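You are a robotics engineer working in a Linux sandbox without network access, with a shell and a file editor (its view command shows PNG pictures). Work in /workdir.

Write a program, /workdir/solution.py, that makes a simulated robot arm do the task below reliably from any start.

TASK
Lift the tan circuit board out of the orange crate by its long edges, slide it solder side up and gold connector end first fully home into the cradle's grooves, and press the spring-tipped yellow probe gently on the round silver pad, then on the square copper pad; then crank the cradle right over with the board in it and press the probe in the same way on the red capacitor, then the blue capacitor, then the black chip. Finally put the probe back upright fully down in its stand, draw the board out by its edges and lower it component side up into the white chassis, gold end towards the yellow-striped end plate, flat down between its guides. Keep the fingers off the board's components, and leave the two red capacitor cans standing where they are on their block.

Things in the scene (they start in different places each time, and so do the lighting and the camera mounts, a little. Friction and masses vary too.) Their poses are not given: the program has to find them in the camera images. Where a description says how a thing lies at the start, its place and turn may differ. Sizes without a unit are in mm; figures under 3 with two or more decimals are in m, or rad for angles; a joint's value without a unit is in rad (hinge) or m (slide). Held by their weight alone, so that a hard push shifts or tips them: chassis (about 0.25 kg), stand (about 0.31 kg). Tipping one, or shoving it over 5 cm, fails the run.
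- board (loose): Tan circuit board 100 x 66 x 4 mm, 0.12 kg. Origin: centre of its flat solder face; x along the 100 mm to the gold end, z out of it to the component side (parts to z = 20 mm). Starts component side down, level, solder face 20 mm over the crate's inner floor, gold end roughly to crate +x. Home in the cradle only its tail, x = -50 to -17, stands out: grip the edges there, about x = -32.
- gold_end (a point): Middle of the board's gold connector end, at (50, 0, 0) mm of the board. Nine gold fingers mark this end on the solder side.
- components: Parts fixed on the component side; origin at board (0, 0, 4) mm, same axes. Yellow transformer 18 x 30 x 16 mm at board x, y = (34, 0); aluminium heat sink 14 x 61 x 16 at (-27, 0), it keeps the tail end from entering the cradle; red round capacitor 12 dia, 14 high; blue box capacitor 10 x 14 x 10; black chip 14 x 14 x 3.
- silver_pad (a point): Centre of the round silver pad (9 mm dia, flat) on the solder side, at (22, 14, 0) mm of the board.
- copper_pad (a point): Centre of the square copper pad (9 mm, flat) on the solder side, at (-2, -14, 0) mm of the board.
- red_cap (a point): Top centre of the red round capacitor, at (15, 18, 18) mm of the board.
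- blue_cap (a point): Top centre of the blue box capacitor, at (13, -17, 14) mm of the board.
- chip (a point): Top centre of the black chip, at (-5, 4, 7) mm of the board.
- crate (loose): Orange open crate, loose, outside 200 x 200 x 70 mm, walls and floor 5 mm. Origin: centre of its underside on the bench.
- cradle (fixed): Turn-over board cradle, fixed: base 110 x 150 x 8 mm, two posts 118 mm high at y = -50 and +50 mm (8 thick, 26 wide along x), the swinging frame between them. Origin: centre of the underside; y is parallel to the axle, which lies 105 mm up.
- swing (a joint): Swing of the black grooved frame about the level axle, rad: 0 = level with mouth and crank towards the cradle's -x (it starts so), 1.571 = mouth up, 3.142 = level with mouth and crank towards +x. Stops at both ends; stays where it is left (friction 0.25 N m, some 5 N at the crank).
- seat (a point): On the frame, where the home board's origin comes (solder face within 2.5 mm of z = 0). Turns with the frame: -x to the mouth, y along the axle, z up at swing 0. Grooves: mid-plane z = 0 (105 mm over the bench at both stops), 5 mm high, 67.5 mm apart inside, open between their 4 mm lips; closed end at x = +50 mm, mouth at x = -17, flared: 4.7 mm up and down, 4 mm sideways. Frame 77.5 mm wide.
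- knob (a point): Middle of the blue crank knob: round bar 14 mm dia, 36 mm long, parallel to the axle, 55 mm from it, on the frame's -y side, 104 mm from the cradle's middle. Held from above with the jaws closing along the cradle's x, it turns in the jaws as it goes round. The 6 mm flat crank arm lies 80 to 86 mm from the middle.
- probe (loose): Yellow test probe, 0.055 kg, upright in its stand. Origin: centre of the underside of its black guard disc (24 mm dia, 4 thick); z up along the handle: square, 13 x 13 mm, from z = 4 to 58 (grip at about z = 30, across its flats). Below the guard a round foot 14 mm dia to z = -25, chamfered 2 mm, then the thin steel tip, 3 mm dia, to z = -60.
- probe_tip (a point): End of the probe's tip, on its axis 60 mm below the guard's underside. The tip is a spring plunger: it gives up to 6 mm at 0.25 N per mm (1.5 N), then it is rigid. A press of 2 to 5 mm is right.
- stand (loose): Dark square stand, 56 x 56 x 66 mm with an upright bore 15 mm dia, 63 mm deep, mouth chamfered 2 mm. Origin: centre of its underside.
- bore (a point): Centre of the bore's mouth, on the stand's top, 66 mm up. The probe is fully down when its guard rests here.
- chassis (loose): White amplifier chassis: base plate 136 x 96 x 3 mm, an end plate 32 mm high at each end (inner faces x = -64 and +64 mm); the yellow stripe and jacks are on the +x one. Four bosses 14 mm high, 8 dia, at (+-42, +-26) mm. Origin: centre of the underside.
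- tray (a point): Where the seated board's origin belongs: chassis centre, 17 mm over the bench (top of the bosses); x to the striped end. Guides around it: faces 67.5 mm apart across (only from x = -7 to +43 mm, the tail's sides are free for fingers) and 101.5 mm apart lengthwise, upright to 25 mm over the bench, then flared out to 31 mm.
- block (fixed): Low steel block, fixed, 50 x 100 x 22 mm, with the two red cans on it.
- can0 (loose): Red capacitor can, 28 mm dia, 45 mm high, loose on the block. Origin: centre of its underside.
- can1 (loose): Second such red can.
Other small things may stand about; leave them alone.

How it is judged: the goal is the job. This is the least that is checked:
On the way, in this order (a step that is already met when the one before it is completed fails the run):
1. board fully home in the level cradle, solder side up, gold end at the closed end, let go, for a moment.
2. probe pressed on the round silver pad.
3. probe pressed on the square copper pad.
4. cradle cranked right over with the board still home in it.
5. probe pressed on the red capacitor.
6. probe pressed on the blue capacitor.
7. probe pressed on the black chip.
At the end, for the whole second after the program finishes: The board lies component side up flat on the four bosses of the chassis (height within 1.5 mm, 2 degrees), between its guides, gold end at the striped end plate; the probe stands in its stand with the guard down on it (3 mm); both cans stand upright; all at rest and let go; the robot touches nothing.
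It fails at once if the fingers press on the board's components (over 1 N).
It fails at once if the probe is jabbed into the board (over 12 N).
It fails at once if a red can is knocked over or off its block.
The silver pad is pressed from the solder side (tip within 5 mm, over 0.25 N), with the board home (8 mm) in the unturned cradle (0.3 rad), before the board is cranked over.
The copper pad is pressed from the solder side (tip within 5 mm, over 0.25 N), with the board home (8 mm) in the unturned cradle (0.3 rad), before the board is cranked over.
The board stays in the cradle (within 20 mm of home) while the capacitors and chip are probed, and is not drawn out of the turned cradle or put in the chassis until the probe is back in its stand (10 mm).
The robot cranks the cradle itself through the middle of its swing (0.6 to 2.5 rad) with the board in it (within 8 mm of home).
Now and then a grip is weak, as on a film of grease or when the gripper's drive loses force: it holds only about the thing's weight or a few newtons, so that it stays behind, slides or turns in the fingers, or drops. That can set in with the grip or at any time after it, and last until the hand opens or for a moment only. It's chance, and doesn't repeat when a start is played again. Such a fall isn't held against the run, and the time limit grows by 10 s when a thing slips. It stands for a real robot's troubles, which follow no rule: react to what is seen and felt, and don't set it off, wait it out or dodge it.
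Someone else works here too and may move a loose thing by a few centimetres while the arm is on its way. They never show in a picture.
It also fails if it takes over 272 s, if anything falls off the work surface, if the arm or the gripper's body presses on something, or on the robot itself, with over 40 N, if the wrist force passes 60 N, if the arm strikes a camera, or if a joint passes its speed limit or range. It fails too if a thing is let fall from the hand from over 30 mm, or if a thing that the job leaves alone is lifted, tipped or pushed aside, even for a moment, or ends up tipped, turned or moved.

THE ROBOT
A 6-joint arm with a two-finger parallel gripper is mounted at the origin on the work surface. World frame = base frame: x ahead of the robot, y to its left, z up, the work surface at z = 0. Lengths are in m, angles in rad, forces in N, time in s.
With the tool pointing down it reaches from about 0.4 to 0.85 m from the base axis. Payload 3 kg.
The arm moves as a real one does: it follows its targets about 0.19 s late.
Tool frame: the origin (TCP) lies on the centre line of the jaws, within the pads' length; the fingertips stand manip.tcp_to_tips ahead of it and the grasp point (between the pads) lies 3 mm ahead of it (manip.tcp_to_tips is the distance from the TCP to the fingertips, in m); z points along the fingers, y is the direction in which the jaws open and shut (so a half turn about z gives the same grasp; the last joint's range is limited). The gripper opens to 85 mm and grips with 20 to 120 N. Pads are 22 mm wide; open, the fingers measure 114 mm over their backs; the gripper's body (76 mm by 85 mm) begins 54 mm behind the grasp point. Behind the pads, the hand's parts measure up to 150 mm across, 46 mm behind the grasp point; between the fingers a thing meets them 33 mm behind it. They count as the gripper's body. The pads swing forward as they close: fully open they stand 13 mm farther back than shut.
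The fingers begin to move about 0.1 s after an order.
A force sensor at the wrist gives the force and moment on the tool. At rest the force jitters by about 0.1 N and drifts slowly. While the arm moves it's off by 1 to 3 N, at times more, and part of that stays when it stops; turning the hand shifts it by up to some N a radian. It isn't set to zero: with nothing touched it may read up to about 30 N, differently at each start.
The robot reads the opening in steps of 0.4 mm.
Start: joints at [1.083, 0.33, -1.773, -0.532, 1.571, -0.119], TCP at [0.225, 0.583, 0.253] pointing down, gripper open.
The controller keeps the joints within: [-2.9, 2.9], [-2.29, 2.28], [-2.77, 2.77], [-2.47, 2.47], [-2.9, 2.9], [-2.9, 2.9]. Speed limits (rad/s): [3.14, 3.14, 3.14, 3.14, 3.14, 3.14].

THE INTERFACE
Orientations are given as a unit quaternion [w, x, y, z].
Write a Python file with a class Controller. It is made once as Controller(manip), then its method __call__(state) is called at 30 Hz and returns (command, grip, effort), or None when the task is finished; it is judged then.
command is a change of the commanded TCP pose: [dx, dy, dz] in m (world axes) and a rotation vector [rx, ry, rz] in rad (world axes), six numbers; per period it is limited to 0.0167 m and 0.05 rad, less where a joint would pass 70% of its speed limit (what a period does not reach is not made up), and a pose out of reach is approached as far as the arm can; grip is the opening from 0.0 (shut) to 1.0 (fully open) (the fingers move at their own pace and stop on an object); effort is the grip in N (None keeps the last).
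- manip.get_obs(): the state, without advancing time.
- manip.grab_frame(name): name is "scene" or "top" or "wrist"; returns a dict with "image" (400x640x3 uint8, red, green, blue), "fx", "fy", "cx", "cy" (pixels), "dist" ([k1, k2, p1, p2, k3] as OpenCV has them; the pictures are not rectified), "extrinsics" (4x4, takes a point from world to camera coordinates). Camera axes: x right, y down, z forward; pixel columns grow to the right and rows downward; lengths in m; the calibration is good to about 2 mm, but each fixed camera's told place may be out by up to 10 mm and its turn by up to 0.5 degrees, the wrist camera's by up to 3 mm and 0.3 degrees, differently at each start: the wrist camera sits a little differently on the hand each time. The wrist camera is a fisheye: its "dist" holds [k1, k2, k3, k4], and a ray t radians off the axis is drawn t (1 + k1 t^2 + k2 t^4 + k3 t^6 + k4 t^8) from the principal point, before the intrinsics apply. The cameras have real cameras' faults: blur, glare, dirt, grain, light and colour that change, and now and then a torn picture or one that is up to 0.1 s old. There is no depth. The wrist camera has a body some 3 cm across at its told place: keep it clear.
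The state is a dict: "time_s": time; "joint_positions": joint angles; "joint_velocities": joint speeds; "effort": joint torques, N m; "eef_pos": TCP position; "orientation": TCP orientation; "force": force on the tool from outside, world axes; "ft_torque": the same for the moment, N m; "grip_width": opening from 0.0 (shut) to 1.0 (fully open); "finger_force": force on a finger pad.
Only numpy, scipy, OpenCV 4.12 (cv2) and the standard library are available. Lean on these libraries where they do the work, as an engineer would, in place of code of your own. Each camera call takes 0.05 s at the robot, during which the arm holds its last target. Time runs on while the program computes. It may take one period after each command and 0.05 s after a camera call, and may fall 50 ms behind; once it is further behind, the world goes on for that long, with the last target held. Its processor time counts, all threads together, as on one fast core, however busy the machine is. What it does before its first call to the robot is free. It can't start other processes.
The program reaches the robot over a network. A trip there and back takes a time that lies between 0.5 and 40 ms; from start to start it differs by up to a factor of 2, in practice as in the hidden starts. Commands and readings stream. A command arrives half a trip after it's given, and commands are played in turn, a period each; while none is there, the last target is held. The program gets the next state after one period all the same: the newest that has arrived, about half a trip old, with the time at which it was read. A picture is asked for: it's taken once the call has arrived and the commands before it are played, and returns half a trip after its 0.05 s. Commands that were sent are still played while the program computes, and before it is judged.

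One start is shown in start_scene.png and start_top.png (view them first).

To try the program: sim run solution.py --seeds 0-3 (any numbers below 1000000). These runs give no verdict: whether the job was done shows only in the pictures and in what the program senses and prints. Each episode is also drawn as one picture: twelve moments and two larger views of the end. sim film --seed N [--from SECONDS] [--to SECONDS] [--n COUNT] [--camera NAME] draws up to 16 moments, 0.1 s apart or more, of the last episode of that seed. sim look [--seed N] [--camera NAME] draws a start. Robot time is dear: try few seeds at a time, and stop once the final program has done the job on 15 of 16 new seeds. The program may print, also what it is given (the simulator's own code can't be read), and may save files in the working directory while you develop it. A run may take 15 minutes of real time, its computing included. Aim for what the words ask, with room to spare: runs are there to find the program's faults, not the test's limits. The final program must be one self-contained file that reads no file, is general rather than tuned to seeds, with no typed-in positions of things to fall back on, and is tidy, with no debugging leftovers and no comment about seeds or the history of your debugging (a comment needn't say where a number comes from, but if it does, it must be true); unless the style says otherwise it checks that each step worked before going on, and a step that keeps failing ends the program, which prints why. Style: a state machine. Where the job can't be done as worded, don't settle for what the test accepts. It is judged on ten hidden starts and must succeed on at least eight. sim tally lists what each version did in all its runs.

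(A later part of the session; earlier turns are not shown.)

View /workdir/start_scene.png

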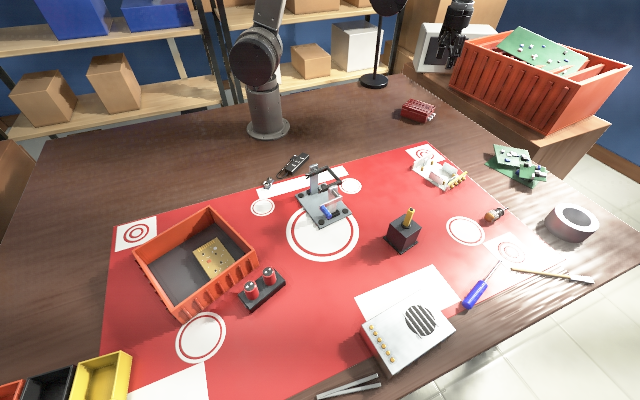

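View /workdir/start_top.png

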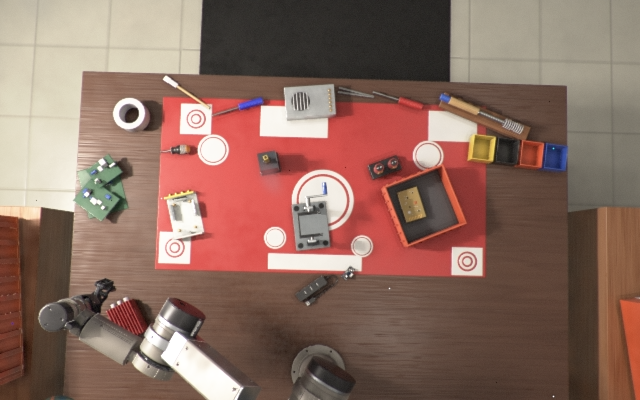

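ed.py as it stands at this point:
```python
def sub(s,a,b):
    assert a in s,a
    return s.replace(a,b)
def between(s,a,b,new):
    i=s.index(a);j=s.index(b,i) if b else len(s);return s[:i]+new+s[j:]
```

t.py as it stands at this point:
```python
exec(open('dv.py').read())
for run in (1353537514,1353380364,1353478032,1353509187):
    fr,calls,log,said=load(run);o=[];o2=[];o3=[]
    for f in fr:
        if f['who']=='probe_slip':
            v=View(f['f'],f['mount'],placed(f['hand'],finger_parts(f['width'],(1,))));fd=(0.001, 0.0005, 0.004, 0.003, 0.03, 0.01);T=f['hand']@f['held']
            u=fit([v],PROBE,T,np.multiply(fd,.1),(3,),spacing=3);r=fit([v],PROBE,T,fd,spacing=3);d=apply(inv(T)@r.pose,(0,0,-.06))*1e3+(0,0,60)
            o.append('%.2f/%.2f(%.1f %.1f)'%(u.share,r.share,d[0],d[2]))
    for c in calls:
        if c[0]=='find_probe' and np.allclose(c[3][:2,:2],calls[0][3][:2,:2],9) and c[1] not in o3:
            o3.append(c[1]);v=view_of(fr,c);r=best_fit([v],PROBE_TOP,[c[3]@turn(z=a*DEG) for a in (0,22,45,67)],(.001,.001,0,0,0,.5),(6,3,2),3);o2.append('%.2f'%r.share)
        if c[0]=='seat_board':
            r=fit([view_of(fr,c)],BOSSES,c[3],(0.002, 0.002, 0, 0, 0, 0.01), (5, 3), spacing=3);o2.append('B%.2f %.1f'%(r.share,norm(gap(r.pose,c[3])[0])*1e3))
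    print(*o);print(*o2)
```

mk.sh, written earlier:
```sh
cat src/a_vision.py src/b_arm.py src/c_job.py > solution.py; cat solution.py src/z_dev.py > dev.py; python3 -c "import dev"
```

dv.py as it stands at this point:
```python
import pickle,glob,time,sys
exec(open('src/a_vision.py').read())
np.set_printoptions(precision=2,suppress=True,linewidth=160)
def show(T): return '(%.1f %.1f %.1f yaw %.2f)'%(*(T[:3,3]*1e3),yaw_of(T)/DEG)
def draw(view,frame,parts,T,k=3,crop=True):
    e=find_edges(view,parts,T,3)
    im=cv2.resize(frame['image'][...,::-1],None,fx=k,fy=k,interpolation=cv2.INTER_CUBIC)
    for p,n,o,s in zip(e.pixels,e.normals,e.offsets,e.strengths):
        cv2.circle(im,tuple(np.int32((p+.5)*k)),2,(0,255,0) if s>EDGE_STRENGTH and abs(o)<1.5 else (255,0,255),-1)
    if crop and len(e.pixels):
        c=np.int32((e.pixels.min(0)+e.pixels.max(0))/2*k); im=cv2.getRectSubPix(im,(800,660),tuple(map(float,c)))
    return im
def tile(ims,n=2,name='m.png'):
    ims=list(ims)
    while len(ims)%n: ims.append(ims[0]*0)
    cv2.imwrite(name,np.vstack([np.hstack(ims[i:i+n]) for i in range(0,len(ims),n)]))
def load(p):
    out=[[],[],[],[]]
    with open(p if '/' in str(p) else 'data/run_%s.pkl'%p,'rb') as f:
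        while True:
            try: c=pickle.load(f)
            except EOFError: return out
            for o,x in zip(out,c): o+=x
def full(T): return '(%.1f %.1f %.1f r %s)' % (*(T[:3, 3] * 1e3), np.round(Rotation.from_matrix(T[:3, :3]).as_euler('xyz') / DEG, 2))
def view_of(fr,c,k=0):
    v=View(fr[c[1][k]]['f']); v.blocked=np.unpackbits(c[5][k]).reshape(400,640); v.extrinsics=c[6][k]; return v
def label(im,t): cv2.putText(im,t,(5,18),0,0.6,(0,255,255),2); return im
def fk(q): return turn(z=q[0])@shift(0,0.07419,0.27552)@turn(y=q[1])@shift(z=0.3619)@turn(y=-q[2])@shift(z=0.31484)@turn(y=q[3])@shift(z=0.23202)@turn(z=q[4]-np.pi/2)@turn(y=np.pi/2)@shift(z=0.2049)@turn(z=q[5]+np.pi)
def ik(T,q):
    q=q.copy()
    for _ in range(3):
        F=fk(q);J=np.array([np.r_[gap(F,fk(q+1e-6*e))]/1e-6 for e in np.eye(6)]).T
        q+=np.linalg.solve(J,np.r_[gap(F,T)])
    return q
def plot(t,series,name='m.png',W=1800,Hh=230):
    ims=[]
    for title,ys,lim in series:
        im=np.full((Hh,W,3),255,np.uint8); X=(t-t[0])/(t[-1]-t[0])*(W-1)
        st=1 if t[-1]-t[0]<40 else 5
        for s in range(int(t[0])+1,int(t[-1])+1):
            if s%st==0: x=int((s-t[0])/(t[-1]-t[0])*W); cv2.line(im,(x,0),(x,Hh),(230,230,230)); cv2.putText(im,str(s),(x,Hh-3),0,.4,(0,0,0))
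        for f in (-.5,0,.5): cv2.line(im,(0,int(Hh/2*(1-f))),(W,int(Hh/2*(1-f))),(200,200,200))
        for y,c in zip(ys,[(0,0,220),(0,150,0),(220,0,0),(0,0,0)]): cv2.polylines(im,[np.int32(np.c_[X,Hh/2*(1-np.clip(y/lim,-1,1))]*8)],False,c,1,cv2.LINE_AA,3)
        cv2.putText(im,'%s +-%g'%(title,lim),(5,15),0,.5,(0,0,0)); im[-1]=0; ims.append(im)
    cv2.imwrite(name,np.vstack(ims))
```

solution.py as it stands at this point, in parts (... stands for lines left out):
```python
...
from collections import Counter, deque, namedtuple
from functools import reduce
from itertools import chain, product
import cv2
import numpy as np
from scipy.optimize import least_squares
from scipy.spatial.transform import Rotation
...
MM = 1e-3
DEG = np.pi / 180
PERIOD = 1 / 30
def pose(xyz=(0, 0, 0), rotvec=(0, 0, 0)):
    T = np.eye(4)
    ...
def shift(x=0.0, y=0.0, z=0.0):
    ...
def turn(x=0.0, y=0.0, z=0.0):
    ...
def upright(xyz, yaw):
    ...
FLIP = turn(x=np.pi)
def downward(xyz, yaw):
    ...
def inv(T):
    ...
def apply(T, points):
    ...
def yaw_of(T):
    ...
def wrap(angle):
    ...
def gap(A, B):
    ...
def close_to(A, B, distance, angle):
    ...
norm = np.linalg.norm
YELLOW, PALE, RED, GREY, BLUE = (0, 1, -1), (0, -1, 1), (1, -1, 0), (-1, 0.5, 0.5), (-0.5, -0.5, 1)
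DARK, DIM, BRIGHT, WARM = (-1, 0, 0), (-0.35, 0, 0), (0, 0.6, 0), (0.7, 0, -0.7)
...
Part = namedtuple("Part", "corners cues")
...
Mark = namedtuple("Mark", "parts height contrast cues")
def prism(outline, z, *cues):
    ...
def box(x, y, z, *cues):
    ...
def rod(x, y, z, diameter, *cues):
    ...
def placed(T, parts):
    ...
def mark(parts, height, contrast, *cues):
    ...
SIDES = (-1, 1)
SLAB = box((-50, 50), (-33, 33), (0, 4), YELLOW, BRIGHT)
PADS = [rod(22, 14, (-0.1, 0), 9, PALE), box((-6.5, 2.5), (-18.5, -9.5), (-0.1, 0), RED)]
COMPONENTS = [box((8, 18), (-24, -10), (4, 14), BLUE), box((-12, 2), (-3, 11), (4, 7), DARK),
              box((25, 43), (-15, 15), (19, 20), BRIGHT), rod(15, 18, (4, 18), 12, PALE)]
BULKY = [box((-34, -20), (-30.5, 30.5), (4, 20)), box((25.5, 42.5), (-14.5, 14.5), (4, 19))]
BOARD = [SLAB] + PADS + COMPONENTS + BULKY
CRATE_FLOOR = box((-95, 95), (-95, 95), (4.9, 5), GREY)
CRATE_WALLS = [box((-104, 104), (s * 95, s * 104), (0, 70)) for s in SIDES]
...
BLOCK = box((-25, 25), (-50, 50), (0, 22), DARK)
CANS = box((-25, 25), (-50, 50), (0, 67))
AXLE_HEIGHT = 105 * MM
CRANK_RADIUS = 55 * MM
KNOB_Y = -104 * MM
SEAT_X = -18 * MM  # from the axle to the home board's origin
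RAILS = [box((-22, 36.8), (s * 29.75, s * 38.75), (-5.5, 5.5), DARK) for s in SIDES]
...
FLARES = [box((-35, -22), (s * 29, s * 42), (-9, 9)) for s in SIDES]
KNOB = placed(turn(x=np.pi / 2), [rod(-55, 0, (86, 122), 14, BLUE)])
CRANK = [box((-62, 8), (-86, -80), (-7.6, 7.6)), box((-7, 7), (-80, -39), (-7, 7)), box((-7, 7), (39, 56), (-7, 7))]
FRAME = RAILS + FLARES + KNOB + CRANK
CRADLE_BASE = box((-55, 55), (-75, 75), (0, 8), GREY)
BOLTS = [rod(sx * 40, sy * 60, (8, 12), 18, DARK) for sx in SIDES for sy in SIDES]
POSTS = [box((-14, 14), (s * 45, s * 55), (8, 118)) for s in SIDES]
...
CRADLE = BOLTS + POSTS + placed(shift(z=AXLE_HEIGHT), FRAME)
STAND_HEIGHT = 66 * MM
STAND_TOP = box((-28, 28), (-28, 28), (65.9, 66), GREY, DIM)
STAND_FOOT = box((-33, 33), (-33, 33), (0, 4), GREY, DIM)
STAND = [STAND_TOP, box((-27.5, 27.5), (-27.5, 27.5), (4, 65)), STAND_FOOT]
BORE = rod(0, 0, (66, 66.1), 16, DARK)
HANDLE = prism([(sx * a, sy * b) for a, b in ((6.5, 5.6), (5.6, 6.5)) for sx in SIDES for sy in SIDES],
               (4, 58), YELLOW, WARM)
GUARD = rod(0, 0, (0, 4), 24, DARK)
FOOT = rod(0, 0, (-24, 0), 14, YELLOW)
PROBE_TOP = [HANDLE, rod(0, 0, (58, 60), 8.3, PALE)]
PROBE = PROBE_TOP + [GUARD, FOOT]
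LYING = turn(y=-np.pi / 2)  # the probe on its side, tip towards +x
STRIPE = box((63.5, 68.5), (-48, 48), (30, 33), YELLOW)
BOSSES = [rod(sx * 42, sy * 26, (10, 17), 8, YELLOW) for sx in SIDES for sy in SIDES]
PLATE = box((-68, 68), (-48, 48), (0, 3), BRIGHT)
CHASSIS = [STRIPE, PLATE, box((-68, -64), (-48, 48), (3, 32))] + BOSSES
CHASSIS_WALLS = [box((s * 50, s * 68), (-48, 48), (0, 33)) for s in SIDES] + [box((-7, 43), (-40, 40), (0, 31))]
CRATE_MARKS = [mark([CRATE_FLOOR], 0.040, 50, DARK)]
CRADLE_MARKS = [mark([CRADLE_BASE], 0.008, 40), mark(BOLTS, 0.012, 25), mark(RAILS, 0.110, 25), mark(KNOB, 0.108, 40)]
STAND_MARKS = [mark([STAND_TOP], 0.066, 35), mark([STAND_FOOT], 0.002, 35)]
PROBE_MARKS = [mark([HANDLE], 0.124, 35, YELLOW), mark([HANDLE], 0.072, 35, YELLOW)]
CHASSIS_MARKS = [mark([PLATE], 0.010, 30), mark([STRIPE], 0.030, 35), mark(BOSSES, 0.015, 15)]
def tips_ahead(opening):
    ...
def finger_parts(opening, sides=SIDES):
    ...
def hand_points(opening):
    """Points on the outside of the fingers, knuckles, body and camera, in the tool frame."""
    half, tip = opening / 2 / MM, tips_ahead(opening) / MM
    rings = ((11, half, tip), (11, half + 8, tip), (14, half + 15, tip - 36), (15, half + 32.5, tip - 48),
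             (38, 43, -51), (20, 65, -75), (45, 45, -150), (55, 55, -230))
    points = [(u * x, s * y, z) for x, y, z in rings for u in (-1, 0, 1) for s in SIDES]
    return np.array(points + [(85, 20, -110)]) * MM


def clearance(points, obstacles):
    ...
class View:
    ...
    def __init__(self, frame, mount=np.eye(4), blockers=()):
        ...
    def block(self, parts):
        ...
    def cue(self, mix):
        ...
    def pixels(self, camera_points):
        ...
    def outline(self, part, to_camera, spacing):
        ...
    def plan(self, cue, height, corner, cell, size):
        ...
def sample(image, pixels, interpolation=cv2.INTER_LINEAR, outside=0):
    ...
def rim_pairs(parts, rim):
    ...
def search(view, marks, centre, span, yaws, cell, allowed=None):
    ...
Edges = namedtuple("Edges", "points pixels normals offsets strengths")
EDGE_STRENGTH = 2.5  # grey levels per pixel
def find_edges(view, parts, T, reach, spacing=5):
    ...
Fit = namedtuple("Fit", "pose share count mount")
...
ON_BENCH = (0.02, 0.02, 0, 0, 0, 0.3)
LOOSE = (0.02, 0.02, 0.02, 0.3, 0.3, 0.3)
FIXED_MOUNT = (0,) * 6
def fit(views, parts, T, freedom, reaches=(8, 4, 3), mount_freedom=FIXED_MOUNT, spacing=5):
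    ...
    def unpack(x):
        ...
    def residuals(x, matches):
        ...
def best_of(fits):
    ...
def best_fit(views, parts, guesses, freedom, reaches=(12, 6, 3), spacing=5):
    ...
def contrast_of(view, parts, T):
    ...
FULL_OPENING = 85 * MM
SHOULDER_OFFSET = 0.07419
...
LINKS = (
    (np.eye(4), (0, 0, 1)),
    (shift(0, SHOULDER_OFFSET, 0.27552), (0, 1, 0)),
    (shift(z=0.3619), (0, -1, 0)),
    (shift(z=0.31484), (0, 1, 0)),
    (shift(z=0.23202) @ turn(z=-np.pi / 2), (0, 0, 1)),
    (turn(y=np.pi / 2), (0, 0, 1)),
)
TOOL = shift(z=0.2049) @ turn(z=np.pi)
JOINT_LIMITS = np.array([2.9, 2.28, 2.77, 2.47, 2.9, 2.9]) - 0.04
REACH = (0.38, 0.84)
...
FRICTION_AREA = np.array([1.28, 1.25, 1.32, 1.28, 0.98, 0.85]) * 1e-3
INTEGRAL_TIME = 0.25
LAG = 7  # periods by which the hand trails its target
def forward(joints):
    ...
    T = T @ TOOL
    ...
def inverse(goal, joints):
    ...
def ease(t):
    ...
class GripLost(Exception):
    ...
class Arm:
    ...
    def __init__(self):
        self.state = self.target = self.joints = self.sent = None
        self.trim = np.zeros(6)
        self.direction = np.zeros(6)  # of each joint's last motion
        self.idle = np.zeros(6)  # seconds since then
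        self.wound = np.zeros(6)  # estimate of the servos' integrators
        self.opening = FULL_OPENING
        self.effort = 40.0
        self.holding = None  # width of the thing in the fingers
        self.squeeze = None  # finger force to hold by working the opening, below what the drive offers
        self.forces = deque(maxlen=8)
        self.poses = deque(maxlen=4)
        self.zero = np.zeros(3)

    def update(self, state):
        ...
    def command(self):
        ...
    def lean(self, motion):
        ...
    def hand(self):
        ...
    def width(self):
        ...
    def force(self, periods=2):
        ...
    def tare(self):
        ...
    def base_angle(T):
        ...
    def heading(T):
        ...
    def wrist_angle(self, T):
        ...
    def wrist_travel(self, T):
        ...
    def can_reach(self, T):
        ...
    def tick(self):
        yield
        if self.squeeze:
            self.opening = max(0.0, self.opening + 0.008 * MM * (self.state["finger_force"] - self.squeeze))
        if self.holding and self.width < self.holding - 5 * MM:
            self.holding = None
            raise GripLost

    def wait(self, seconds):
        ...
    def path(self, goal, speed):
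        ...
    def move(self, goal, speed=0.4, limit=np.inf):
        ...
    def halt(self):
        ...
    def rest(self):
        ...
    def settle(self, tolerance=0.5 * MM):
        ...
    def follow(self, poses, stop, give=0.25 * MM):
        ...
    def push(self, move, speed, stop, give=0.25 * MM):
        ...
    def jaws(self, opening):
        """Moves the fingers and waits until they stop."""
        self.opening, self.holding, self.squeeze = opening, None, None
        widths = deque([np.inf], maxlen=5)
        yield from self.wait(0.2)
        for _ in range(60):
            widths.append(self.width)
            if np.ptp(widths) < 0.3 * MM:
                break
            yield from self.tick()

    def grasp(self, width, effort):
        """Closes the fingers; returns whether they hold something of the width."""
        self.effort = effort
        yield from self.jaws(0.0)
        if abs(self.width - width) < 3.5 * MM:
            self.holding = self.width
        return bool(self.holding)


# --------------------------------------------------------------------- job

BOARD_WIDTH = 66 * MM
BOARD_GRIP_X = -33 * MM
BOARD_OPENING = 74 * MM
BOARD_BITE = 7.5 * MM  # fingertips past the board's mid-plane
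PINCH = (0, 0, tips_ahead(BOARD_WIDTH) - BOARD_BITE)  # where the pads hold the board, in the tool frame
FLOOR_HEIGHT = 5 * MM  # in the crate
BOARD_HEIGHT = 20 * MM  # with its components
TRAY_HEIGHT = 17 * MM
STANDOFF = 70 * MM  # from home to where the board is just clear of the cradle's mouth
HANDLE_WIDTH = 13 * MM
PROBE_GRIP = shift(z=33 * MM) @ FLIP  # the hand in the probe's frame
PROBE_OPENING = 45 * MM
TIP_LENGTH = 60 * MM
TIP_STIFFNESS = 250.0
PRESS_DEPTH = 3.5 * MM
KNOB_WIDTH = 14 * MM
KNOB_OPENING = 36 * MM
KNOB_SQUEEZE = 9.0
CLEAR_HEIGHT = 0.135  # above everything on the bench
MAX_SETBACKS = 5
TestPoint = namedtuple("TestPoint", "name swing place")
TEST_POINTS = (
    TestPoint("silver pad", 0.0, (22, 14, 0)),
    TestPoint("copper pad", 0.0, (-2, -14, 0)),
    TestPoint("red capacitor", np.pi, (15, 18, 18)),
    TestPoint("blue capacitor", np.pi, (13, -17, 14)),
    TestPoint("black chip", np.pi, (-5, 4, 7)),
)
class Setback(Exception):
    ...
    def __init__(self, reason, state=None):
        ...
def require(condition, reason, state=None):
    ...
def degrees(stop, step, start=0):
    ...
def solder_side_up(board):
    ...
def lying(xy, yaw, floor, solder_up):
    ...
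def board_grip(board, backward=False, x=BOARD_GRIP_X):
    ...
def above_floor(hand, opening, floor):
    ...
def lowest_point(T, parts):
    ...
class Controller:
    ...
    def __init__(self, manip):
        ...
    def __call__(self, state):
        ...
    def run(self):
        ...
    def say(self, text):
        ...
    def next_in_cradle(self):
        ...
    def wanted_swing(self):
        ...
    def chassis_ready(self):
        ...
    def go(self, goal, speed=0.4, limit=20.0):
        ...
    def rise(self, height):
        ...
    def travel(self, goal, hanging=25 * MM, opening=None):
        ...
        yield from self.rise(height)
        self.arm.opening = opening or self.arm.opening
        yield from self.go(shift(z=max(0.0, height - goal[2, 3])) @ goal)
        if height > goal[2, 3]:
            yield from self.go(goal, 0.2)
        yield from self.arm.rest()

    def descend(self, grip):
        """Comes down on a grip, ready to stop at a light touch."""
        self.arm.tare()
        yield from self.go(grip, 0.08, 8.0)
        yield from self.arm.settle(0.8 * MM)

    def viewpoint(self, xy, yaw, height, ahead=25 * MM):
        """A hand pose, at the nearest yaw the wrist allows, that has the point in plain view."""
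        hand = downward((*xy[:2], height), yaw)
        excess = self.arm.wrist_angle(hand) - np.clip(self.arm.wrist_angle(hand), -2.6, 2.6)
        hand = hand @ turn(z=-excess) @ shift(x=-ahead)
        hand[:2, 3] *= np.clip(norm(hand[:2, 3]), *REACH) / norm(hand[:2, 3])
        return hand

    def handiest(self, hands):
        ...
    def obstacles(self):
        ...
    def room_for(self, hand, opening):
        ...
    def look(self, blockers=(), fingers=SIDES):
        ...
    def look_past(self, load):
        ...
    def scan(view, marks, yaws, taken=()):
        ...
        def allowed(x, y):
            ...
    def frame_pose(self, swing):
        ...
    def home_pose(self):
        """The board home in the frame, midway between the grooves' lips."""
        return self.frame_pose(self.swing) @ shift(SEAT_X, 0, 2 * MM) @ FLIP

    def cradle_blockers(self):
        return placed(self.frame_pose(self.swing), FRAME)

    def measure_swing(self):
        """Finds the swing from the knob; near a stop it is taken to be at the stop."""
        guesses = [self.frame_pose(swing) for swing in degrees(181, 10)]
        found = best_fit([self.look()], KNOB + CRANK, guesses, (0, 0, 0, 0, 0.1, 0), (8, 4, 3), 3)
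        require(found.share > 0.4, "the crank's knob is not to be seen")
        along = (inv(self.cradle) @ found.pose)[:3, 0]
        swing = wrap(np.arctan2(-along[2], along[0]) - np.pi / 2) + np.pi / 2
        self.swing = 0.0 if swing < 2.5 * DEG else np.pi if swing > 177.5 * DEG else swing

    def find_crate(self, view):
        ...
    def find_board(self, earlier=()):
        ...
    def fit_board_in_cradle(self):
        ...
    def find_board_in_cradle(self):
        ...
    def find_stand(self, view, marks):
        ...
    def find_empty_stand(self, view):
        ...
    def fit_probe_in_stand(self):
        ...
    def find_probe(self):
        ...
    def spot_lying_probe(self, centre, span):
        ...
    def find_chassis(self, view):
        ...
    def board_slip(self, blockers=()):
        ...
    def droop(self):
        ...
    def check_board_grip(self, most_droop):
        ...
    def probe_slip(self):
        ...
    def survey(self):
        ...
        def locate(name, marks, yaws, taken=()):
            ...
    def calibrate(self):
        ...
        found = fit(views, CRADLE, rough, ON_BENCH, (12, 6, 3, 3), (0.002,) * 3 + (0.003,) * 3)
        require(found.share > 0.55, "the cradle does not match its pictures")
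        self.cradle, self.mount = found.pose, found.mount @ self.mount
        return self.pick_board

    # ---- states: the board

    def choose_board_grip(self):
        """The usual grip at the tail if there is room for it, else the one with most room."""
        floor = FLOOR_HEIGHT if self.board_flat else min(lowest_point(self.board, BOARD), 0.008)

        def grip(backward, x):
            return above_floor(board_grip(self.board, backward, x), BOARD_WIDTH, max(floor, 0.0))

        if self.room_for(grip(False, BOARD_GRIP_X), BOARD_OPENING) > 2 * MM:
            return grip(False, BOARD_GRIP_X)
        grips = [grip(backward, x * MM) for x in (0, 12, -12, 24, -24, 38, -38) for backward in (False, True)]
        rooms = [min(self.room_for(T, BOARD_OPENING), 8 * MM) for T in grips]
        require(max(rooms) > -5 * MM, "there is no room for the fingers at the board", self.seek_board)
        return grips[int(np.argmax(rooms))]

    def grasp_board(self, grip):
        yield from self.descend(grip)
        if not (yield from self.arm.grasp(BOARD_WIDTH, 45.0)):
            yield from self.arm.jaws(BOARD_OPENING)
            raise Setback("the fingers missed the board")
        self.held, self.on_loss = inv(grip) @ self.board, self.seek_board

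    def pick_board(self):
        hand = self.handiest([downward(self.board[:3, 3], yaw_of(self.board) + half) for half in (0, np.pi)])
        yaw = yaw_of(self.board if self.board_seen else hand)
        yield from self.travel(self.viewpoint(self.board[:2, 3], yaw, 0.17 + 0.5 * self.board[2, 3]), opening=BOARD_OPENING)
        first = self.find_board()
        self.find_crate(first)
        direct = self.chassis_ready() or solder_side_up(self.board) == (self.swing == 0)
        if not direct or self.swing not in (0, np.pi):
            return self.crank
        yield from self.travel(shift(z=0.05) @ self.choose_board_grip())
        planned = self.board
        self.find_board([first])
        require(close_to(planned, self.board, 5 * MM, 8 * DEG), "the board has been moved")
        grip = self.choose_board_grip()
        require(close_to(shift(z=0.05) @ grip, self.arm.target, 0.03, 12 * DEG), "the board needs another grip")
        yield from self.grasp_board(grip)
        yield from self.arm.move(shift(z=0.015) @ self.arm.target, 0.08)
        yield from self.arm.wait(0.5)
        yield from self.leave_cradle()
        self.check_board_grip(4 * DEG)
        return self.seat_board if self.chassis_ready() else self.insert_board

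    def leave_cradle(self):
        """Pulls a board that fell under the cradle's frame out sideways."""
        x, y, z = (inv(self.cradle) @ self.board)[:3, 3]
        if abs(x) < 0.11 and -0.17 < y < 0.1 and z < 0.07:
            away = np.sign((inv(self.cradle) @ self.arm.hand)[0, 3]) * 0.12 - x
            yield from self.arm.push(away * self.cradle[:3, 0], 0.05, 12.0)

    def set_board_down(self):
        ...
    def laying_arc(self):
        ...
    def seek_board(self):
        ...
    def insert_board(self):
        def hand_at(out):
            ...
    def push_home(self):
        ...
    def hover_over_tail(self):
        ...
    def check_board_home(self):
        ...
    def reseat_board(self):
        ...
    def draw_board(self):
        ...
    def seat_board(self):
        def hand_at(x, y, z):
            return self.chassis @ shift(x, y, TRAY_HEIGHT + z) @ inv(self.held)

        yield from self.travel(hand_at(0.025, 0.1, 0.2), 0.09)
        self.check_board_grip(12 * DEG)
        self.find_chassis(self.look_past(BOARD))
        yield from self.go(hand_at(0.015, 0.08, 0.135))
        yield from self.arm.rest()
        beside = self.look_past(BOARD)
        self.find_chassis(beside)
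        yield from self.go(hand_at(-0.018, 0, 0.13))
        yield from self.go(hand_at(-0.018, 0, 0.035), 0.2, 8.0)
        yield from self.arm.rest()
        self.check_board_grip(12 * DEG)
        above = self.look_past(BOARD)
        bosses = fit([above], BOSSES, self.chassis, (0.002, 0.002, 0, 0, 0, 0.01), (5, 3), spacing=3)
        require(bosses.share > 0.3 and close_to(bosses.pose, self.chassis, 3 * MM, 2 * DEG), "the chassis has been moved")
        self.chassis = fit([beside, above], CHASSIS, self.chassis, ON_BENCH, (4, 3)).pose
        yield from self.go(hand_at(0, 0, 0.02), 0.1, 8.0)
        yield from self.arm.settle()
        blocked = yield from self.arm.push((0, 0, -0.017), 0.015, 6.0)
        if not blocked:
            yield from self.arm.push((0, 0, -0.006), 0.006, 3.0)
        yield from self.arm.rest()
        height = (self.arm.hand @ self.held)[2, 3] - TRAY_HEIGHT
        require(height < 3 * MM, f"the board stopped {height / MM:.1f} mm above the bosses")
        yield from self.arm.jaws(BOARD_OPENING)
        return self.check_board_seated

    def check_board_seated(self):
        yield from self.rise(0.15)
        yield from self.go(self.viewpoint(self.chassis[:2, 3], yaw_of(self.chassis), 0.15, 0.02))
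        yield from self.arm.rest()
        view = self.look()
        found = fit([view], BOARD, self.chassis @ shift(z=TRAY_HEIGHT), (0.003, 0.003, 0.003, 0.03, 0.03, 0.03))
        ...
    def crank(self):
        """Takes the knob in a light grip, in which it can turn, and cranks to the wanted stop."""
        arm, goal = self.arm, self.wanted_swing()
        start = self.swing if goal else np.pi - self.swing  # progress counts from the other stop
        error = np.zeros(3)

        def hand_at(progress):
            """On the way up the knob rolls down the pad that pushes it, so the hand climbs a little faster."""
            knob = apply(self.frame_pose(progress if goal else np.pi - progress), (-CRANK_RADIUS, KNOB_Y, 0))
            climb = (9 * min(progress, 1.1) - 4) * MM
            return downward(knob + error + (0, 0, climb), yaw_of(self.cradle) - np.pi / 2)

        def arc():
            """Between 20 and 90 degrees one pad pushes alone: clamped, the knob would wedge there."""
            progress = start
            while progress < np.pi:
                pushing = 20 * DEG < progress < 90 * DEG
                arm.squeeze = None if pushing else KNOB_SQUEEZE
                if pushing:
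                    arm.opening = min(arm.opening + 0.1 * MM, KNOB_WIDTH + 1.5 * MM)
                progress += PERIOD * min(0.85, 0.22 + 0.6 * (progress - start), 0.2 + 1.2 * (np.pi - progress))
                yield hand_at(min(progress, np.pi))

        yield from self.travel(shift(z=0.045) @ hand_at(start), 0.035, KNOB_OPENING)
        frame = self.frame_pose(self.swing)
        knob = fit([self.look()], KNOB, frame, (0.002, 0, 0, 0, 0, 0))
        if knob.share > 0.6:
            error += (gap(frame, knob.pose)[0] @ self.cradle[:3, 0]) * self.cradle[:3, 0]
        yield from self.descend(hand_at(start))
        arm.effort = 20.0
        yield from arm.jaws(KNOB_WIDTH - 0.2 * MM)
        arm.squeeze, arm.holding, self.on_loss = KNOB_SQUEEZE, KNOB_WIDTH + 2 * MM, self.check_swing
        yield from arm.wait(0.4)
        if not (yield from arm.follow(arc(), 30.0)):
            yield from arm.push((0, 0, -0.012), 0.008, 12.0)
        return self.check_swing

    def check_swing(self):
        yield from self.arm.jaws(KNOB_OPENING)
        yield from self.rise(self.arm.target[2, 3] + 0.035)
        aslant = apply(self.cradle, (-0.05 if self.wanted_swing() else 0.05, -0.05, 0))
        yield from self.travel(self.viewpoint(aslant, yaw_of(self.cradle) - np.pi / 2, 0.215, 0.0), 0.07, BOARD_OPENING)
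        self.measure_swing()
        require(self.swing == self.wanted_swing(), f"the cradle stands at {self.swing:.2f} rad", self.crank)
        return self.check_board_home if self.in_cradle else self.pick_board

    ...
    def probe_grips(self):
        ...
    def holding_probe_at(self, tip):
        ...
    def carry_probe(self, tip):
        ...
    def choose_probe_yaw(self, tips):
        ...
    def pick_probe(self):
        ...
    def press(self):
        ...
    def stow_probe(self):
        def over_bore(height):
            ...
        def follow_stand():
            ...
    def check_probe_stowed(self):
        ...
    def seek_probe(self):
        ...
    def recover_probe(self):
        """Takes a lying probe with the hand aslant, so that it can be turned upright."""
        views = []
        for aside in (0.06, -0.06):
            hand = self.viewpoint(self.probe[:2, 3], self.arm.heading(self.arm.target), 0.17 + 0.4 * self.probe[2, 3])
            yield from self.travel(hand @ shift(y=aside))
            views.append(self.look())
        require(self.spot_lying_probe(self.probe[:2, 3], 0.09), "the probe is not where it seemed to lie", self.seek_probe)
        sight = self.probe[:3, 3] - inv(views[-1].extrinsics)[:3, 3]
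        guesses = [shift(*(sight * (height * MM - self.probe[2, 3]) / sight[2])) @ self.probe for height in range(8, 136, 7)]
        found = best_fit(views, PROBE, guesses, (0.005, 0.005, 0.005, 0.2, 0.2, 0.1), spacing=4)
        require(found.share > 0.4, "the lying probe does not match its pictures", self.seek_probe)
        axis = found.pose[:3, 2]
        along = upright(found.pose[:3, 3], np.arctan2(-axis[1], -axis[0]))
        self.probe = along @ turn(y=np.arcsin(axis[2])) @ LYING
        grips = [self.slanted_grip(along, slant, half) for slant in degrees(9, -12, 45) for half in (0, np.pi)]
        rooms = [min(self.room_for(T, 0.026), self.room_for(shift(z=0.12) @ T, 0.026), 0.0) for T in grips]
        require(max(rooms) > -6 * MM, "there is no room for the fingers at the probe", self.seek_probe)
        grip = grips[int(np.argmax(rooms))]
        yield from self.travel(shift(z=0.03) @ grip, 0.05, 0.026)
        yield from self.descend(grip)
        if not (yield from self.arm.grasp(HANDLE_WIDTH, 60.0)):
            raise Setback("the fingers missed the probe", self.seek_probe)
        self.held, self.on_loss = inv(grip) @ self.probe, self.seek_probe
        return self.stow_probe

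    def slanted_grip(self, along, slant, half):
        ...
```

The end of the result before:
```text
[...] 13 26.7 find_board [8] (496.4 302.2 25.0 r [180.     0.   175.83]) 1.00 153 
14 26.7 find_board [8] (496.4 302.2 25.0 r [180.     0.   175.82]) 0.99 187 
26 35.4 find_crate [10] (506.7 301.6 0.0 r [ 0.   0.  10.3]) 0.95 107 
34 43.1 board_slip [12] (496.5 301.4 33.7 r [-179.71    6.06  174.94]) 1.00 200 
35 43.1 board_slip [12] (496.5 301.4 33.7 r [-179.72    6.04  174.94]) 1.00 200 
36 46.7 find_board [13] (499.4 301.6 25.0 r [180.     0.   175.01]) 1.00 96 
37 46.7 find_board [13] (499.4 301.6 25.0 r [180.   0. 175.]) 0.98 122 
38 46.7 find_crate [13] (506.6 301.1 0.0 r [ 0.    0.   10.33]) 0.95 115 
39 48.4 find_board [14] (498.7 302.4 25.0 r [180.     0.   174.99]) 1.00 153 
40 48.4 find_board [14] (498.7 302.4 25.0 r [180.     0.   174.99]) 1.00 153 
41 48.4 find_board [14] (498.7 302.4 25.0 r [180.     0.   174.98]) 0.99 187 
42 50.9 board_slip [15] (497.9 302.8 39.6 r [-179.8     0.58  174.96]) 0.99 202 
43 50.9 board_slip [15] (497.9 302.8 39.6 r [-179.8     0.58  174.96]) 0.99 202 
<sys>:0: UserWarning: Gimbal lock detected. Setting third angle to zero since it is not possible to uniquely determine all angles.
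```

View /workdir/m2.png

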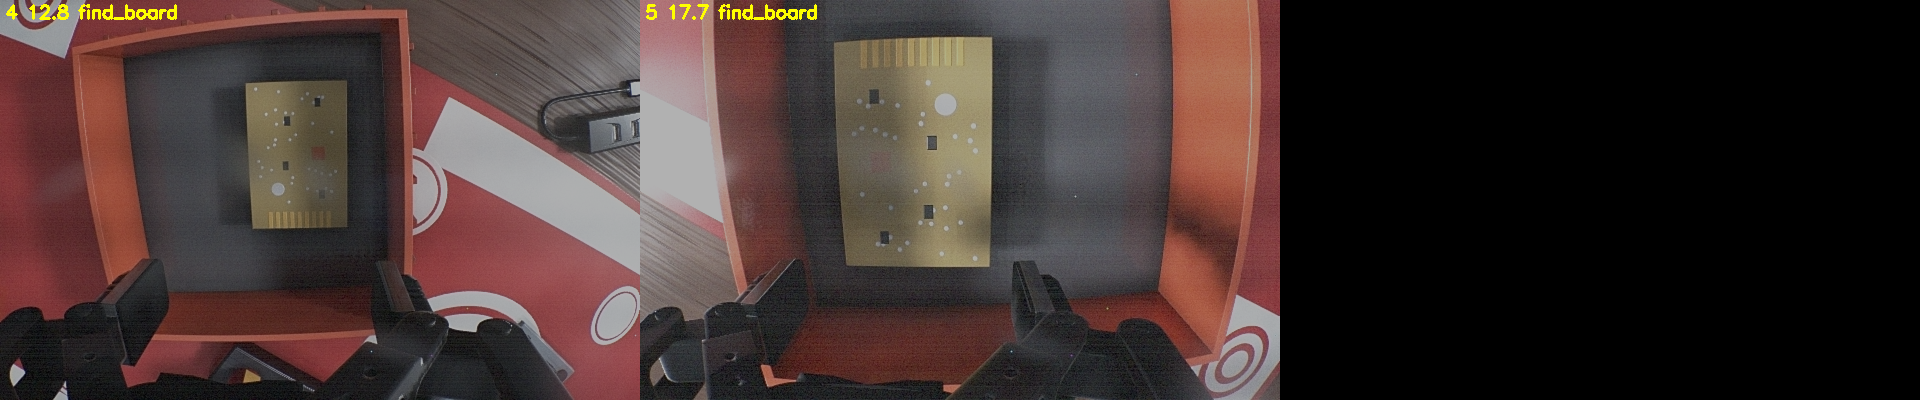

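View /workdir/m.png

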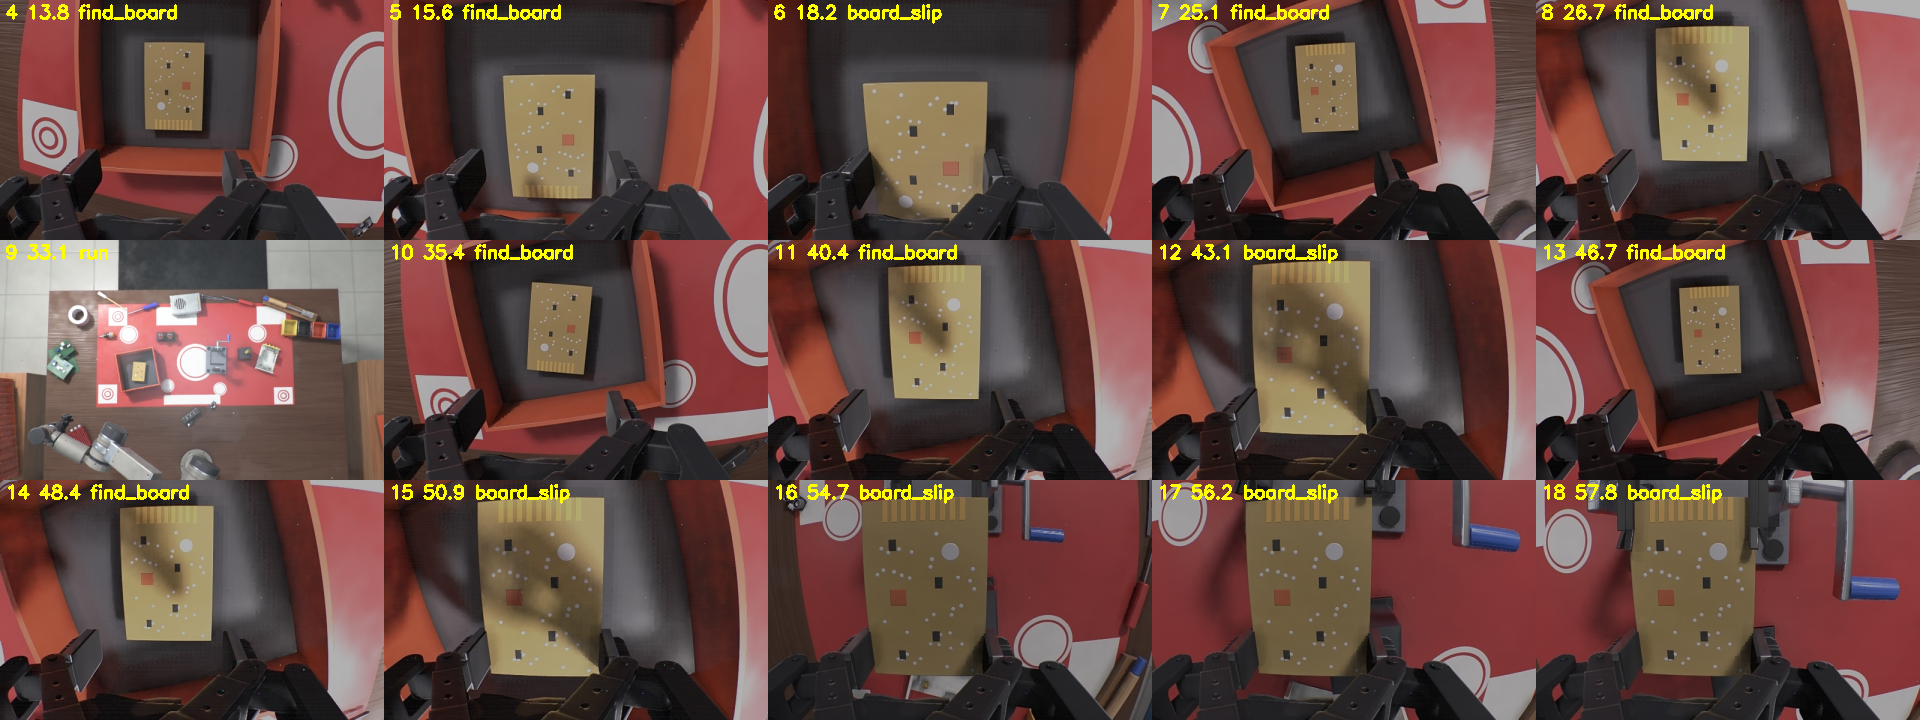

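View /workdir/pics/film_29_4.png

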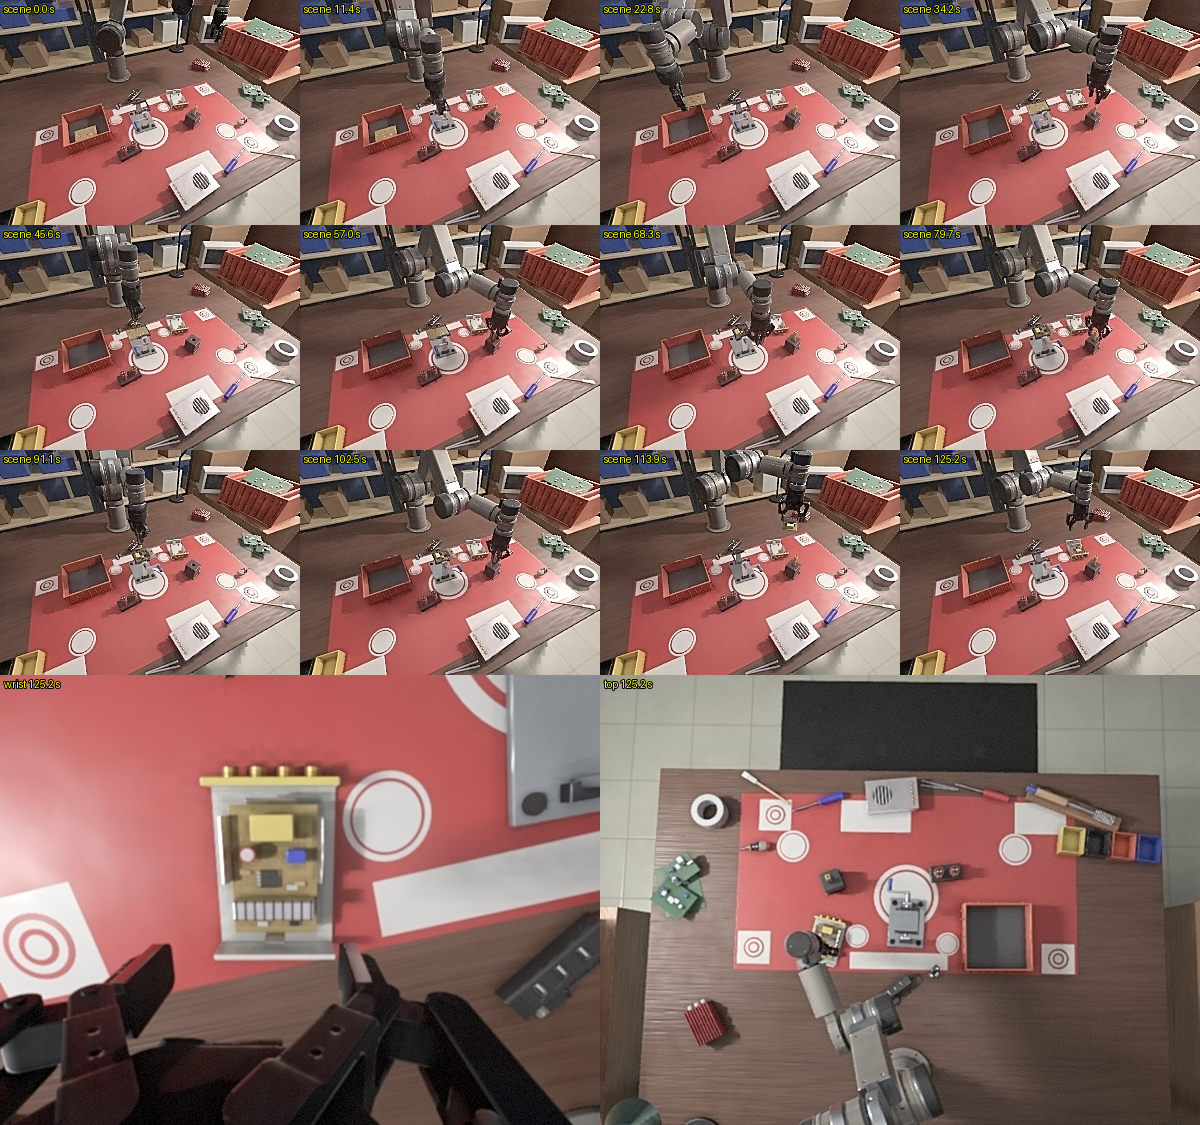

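```bash
cd /workdir; python3 - <<'E'
from ed import *
s=open('src/a_vision.py').read()
s=sub(s,"(14, half + 15, tip - 36), (15, half + 32.5, tip - 48),\n             (38,","(14, half + 15, tip - 36), (15, half + 23, tip - 42),\n             (15, half + 32.5, tip - 48), (38,")
open('src/a_vision.py','w').write(s)
s=open('src/b_arm.py').read()
s=sub(s,"self.holding = None  # width of the thing in the fingers","self.least_width = None  # below which the held thing has been lost")
s=sub(s,'''        if self.holding and self.width < self.holding - 5 * MM:
            self.holding = None''','''        if self.least_width and self.width < self.least_width:
            self.least_width = None''')
s=sub(s,"self.opening, self.holding, self.squeeze","self.opening, self.least_width, self.squeeze")
s=between(s,"    def grasp(",None,'''    def grasp(self, width, effort):
        """Closes the fingers; returns whether they hold something of the width.

        They are sent only just past it, so that they cannot snap onto something else if it slips out.
        """
        self.effort = effort
        yield from self.jaws(width - 3.5 * MM)
        if abs(self.width - width) < 3 * MM:
            self.least_width = width - 3 * MM
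        return bool(self.least_width)
''')
open('src/b_arm.py','w').write(s)
s=open('src/c_job.py').read()
s=sub(s,"arm.squeeze, arm.holding, self.on_loss = KNOB_SQUEEZE, KNOB_WIDTH + 2 * MM,","arm.squeeze, arm.least_width, self.on_loss = KNOB_SQUEEZE, KNOB_WIDTH - 3 * MM,")
s=between(s,"    def descend(","    def viewpoint",'''    def descend(self, grip, tight=False):
        """Comes down on a grip, ready to stop at a light touch; slowly if there is little room."""
        self.arm.tare()
        if tight:
            yield from self.go(shift(z=0.02) @ grip, 0.06, 8.0)
        yield from self.go(grip, 0.018 if tight else 0.07, 8.0)
        yield from self.arm.settle(0.8 * MM)

''')
s=between(s,"    def choose_board_grip(","        if not (yield from self.arm.grasp(BOARD_WIDTH",'''    def choose_board_grip(self):
        """The usual grip at the tail if there is room for it, else the one with most room; and that room."""
        floor = FLOOR_HEIGHT if self.board_flat else np.clip(lowest_point(self.board, BOARD), 0.0, 0.008)
        choices = []
        for x, backward in [(BOARD_GRIP_X, False), *product(np.array([0, 12, -12, 24, -24, 38, -38]) * MM, (False, True))]:
            grip = above_floor(board_grip(self.board, backward, x), BOARD_WIDTH, floor)
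            choices.append((grip, min(self.room_for(grip, BOARD_OPENING), 8 * MM)))
            if choices[0][1] > 2 * MM:
                break
        return max(choices, key=lambda choice: choice[1])

    def grasp_board(self, grip, tight=False):
        yield from self.descend(grip, tight)
''')
s=between(s,"        yield from self.travel(shift(z=0.05) @ self.choose_board_grip())","        yield from self.arm.move(shift(z=0.015)",'''        grip, room = self.choose_board_grip()
        require(room > 1.5 * MM or not solder_side_up(self.board), "the board lies too close to a wall", self.nudge_board)
        require(room > -2 * MM, "there is no room for the fingers at the board", self.seek_board)
        yield from self.travel(shift(z=0.05) @ grip)
        planned = self.board
        self.find_board([first])
        require(close_to(planned, self.board, 4 * MM, 8 * DEG), "the board has been moved")
        floor = lowest_point(grip, [Part(hand_points(BOARD_WIDTH), ())]) - MM
        grip = above_floor(self.board @ inv(planned) @ grip, BOARD_WIDTH, min(floor, 0.008))
        yield from self.grasp_board(grip, room < 8 * MM or not self.board_flat)
''')
s=sub(s,"    def leave_cradle(",'''    def nudge_board(self):
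        """Pushes the board away from a wall with one fingertip, the hand leaning away from the wall."""
        opening, choices = 80 * MM, []
        for backward, side in product((False, True), SIDES):
            over = board_grip(self.board, backward, 0.0)
            fingertip = over @ shift(0, side * (BOARD_WIDTH / 2 + 2.5 * MM), PINCH[2] + 0.5 * MM)
            hand = fingertip @ turn(x=-side * 9 * DEG) @ shift(0, -side * opening / 2, -tips_ahead(opening))
            push = -side * 0.025 * over[:3, 1]
            rooms = [self.room_for(T, opening) for T in (hand, shift(*push) @ over)]
            choices.append((min(rooms[0], 4 * MM) + rooms[1] / 10, rooms[0], hand, push))
        _, room, hand, push = max(choices, key=lambda choice: choice[0])
        require(room > -MM, "there is no room for a finger beside the board", self.seek_board)
        yield from self.travel(shift(z=0.05) @ hand, opening=opening)
        yield from self.descend(hand, tight=True)
        yield from self.arm.push(push, 0.025, 10.0)
        yield from self.arm.move(shift(*(-0.12 * push)) @ self.arm.target)
        self.board = shift(*push) @ self.board
        return self.pick_board

    def leave_cradle(''')
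s=sub(s,"        yield from self.descend(grip)\n        if not (yield from self.arm.grasp(HANDLE_WIDTH, 60.0))","        yield from self.descend(grip, tight=True)\n        if not (yield from self.arm.grasp(HANDLE_WIDTH, 50.0))")
open('src/c_job.py','w').write(s)
E
sh mk.sh; cat > t.py <<'E'
exec(open('solution.py').read());exec(open('dv.py').read().replace("exec(open('src/a_vision.py').read())",""))
for run in (1854364498,1854406050,1853722438):
    fr,calls,log,said=load(run)
    F=np.array([norm(l[3]-l[4]) for l in log]);t=np.array([l[0] for l in log]);F[:10]=0
    print([(s[1],round(F[(t>=s[0])&(t<n[0])].max(),1)) for s,n in zip(said,said[1:]) if n[0]>s[0] and F[(t>=s[0])&(t<n[0])].max()>6])
    b,c=[c for c in calls if c[0]=='check_board_seated'];print(full(inv(c[4][0])@b[4][0]),b[4][1],c[4][1], full(inv(c[3])@c[4][0]))
    print([('%.2f'%c[4][1],full(inv(fr[-1]['cradle'])@c[4][0])) for c in calls if c[0]=='measure_swing'][-2:])
fr,calls,log,said=load(1853809569)
c=Controller(None);c.arm.update(dict(orientation=[0,1,0,0],eef_pos=[.4,-.2,.17],force=[0,0,0],joint_positions=log[-1][8]))
c.crate=calls[3][4][0];c.board=calls[2][4][0];c.cradle=calls[0][4][0];c.chassis=c.stand=c.block=shift(0,1,0)
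print(c.choose_board_grip()[1])
g=c.nudge_board();next(g);l=g.gi_frame.f_locals;print([(round(x[0]*1e3,1),round(x[1]*1e3,1)) for x in l['choices']],l['push']@c.crate[:3,:3],(inv(c.crate)@c.board)[:3,3]);print(apply(inv(c.crate)@l['hand'],hand_points(.08))[[2,3,8,9,14,15,20,21,26,27]]*1e3)
E
python3 t.py
```

```text
[('pick_board', np.float64(37.8)), ('insert_board', np.float64(6.8)), ('stow_probe', np.float64(10.6)), ('crank', np.float64(16.9)), ('check_swing', np.float64(19.5)), ('stow_probe', np.float64(10.8)), ('seat_board', np.float64(12.0))]
(0.6 -0.8 17.7 r [-0.7  -0.22  0.01]) 0.8128342245989305 0.9868421052631579 (0.6 0.3 0.0 r [0.   0.   0.03])
[('0.98', '(0.0 0.0 105.0 r [-180.      0.95 -180.  ])'), ('0.98', '(0.0 0.0 105.0 r [180.     0.93 180.  ])')]
[('pick_board', np.float64(13.1)), ('pick_board', np.float64(10.2)), ('seek_board', np.float64(14.5)), ('pick_board', np.float64(10.9)), ('set_board_down', np.float64(18.4)), ('pick_board', np.float64(10.5)), ('insert_board', np.float64(9.6)), ('stow_probe', np.float64(11.1)), ('crank', np.float64(19.2)), ('check_swing', np.float64(21.3)), ('stow_probe', np.float64(10.2)), ('draw_board', np.float64(6.3)), ('seat_board', np.float64(8.6))]
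(-0.8 -0.8 17.9 r [-0.65  0.    0.11]) 0.8351063829787234 0.9806451612903225 (0.1 -0.3 0.0 r [0.   0.   0.01])
[('1.00', '(-0.0 0.0 105.0 r [180.     0.08 180.  ])'), ('1.00', '(-0.0 0.0 105.0 r [-180.      0.07 -180.  ])')]
[('pick_board', np.float64(13.1)), ('insert_board', np.float64(8.7)), ('stow_probe', np.float64(8.6)), ('crank', np.float64(18.6)), ('check_swing', np.float64(20.2)), ('stow_probe', np.float64(9.3)), ('seat_board', np.float64(7.6))]
(0.2 -0.8 18.2 r [-1.08  0.3   0.27]) 0.8677248677248677 0.9806451612903225 (0.0 -0.1 0.0 r [ 0.    0.   -0.04])
[('1.00', '(0.0 0.0 105.0 r [180.     0.23 180.  ])'), ('1.00', '(0.0 0.0 105.0 r [-180.      0.21 -180.  ])')]
-0.0006516826362784889
[(np.float64(5.4), np.float64(5.0)), (np.float64(-2.8), np.float64(-2.4)), (np.float64(-2.8), np.float64(-2.4)), (np.float64(5.4), np.float64(5.0))] [-0.   -0.02  0.  ] [-0.01  0.03  0.03]
[[-14.63 -10.54   9.99]
 [-11.3   68.41  22.5 ]
 [-14.96 -18.43   8.73]
 [-10.96  76.3   23.75]
 [-15.49 -30.96  43.2 ]
 [-10.91  77.58  60.4 ]
 [-15.86 -39.8   47.87]
 [-10.62  84.54  67.58]
 [-16.3  -50.11  52.31]
 [-10.26  92.98  74.99]]
<sys>:0: UserWarning: Gimbal lock detected. Setting third angle to zero since it is not possible to uniquely determine all angles.
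```

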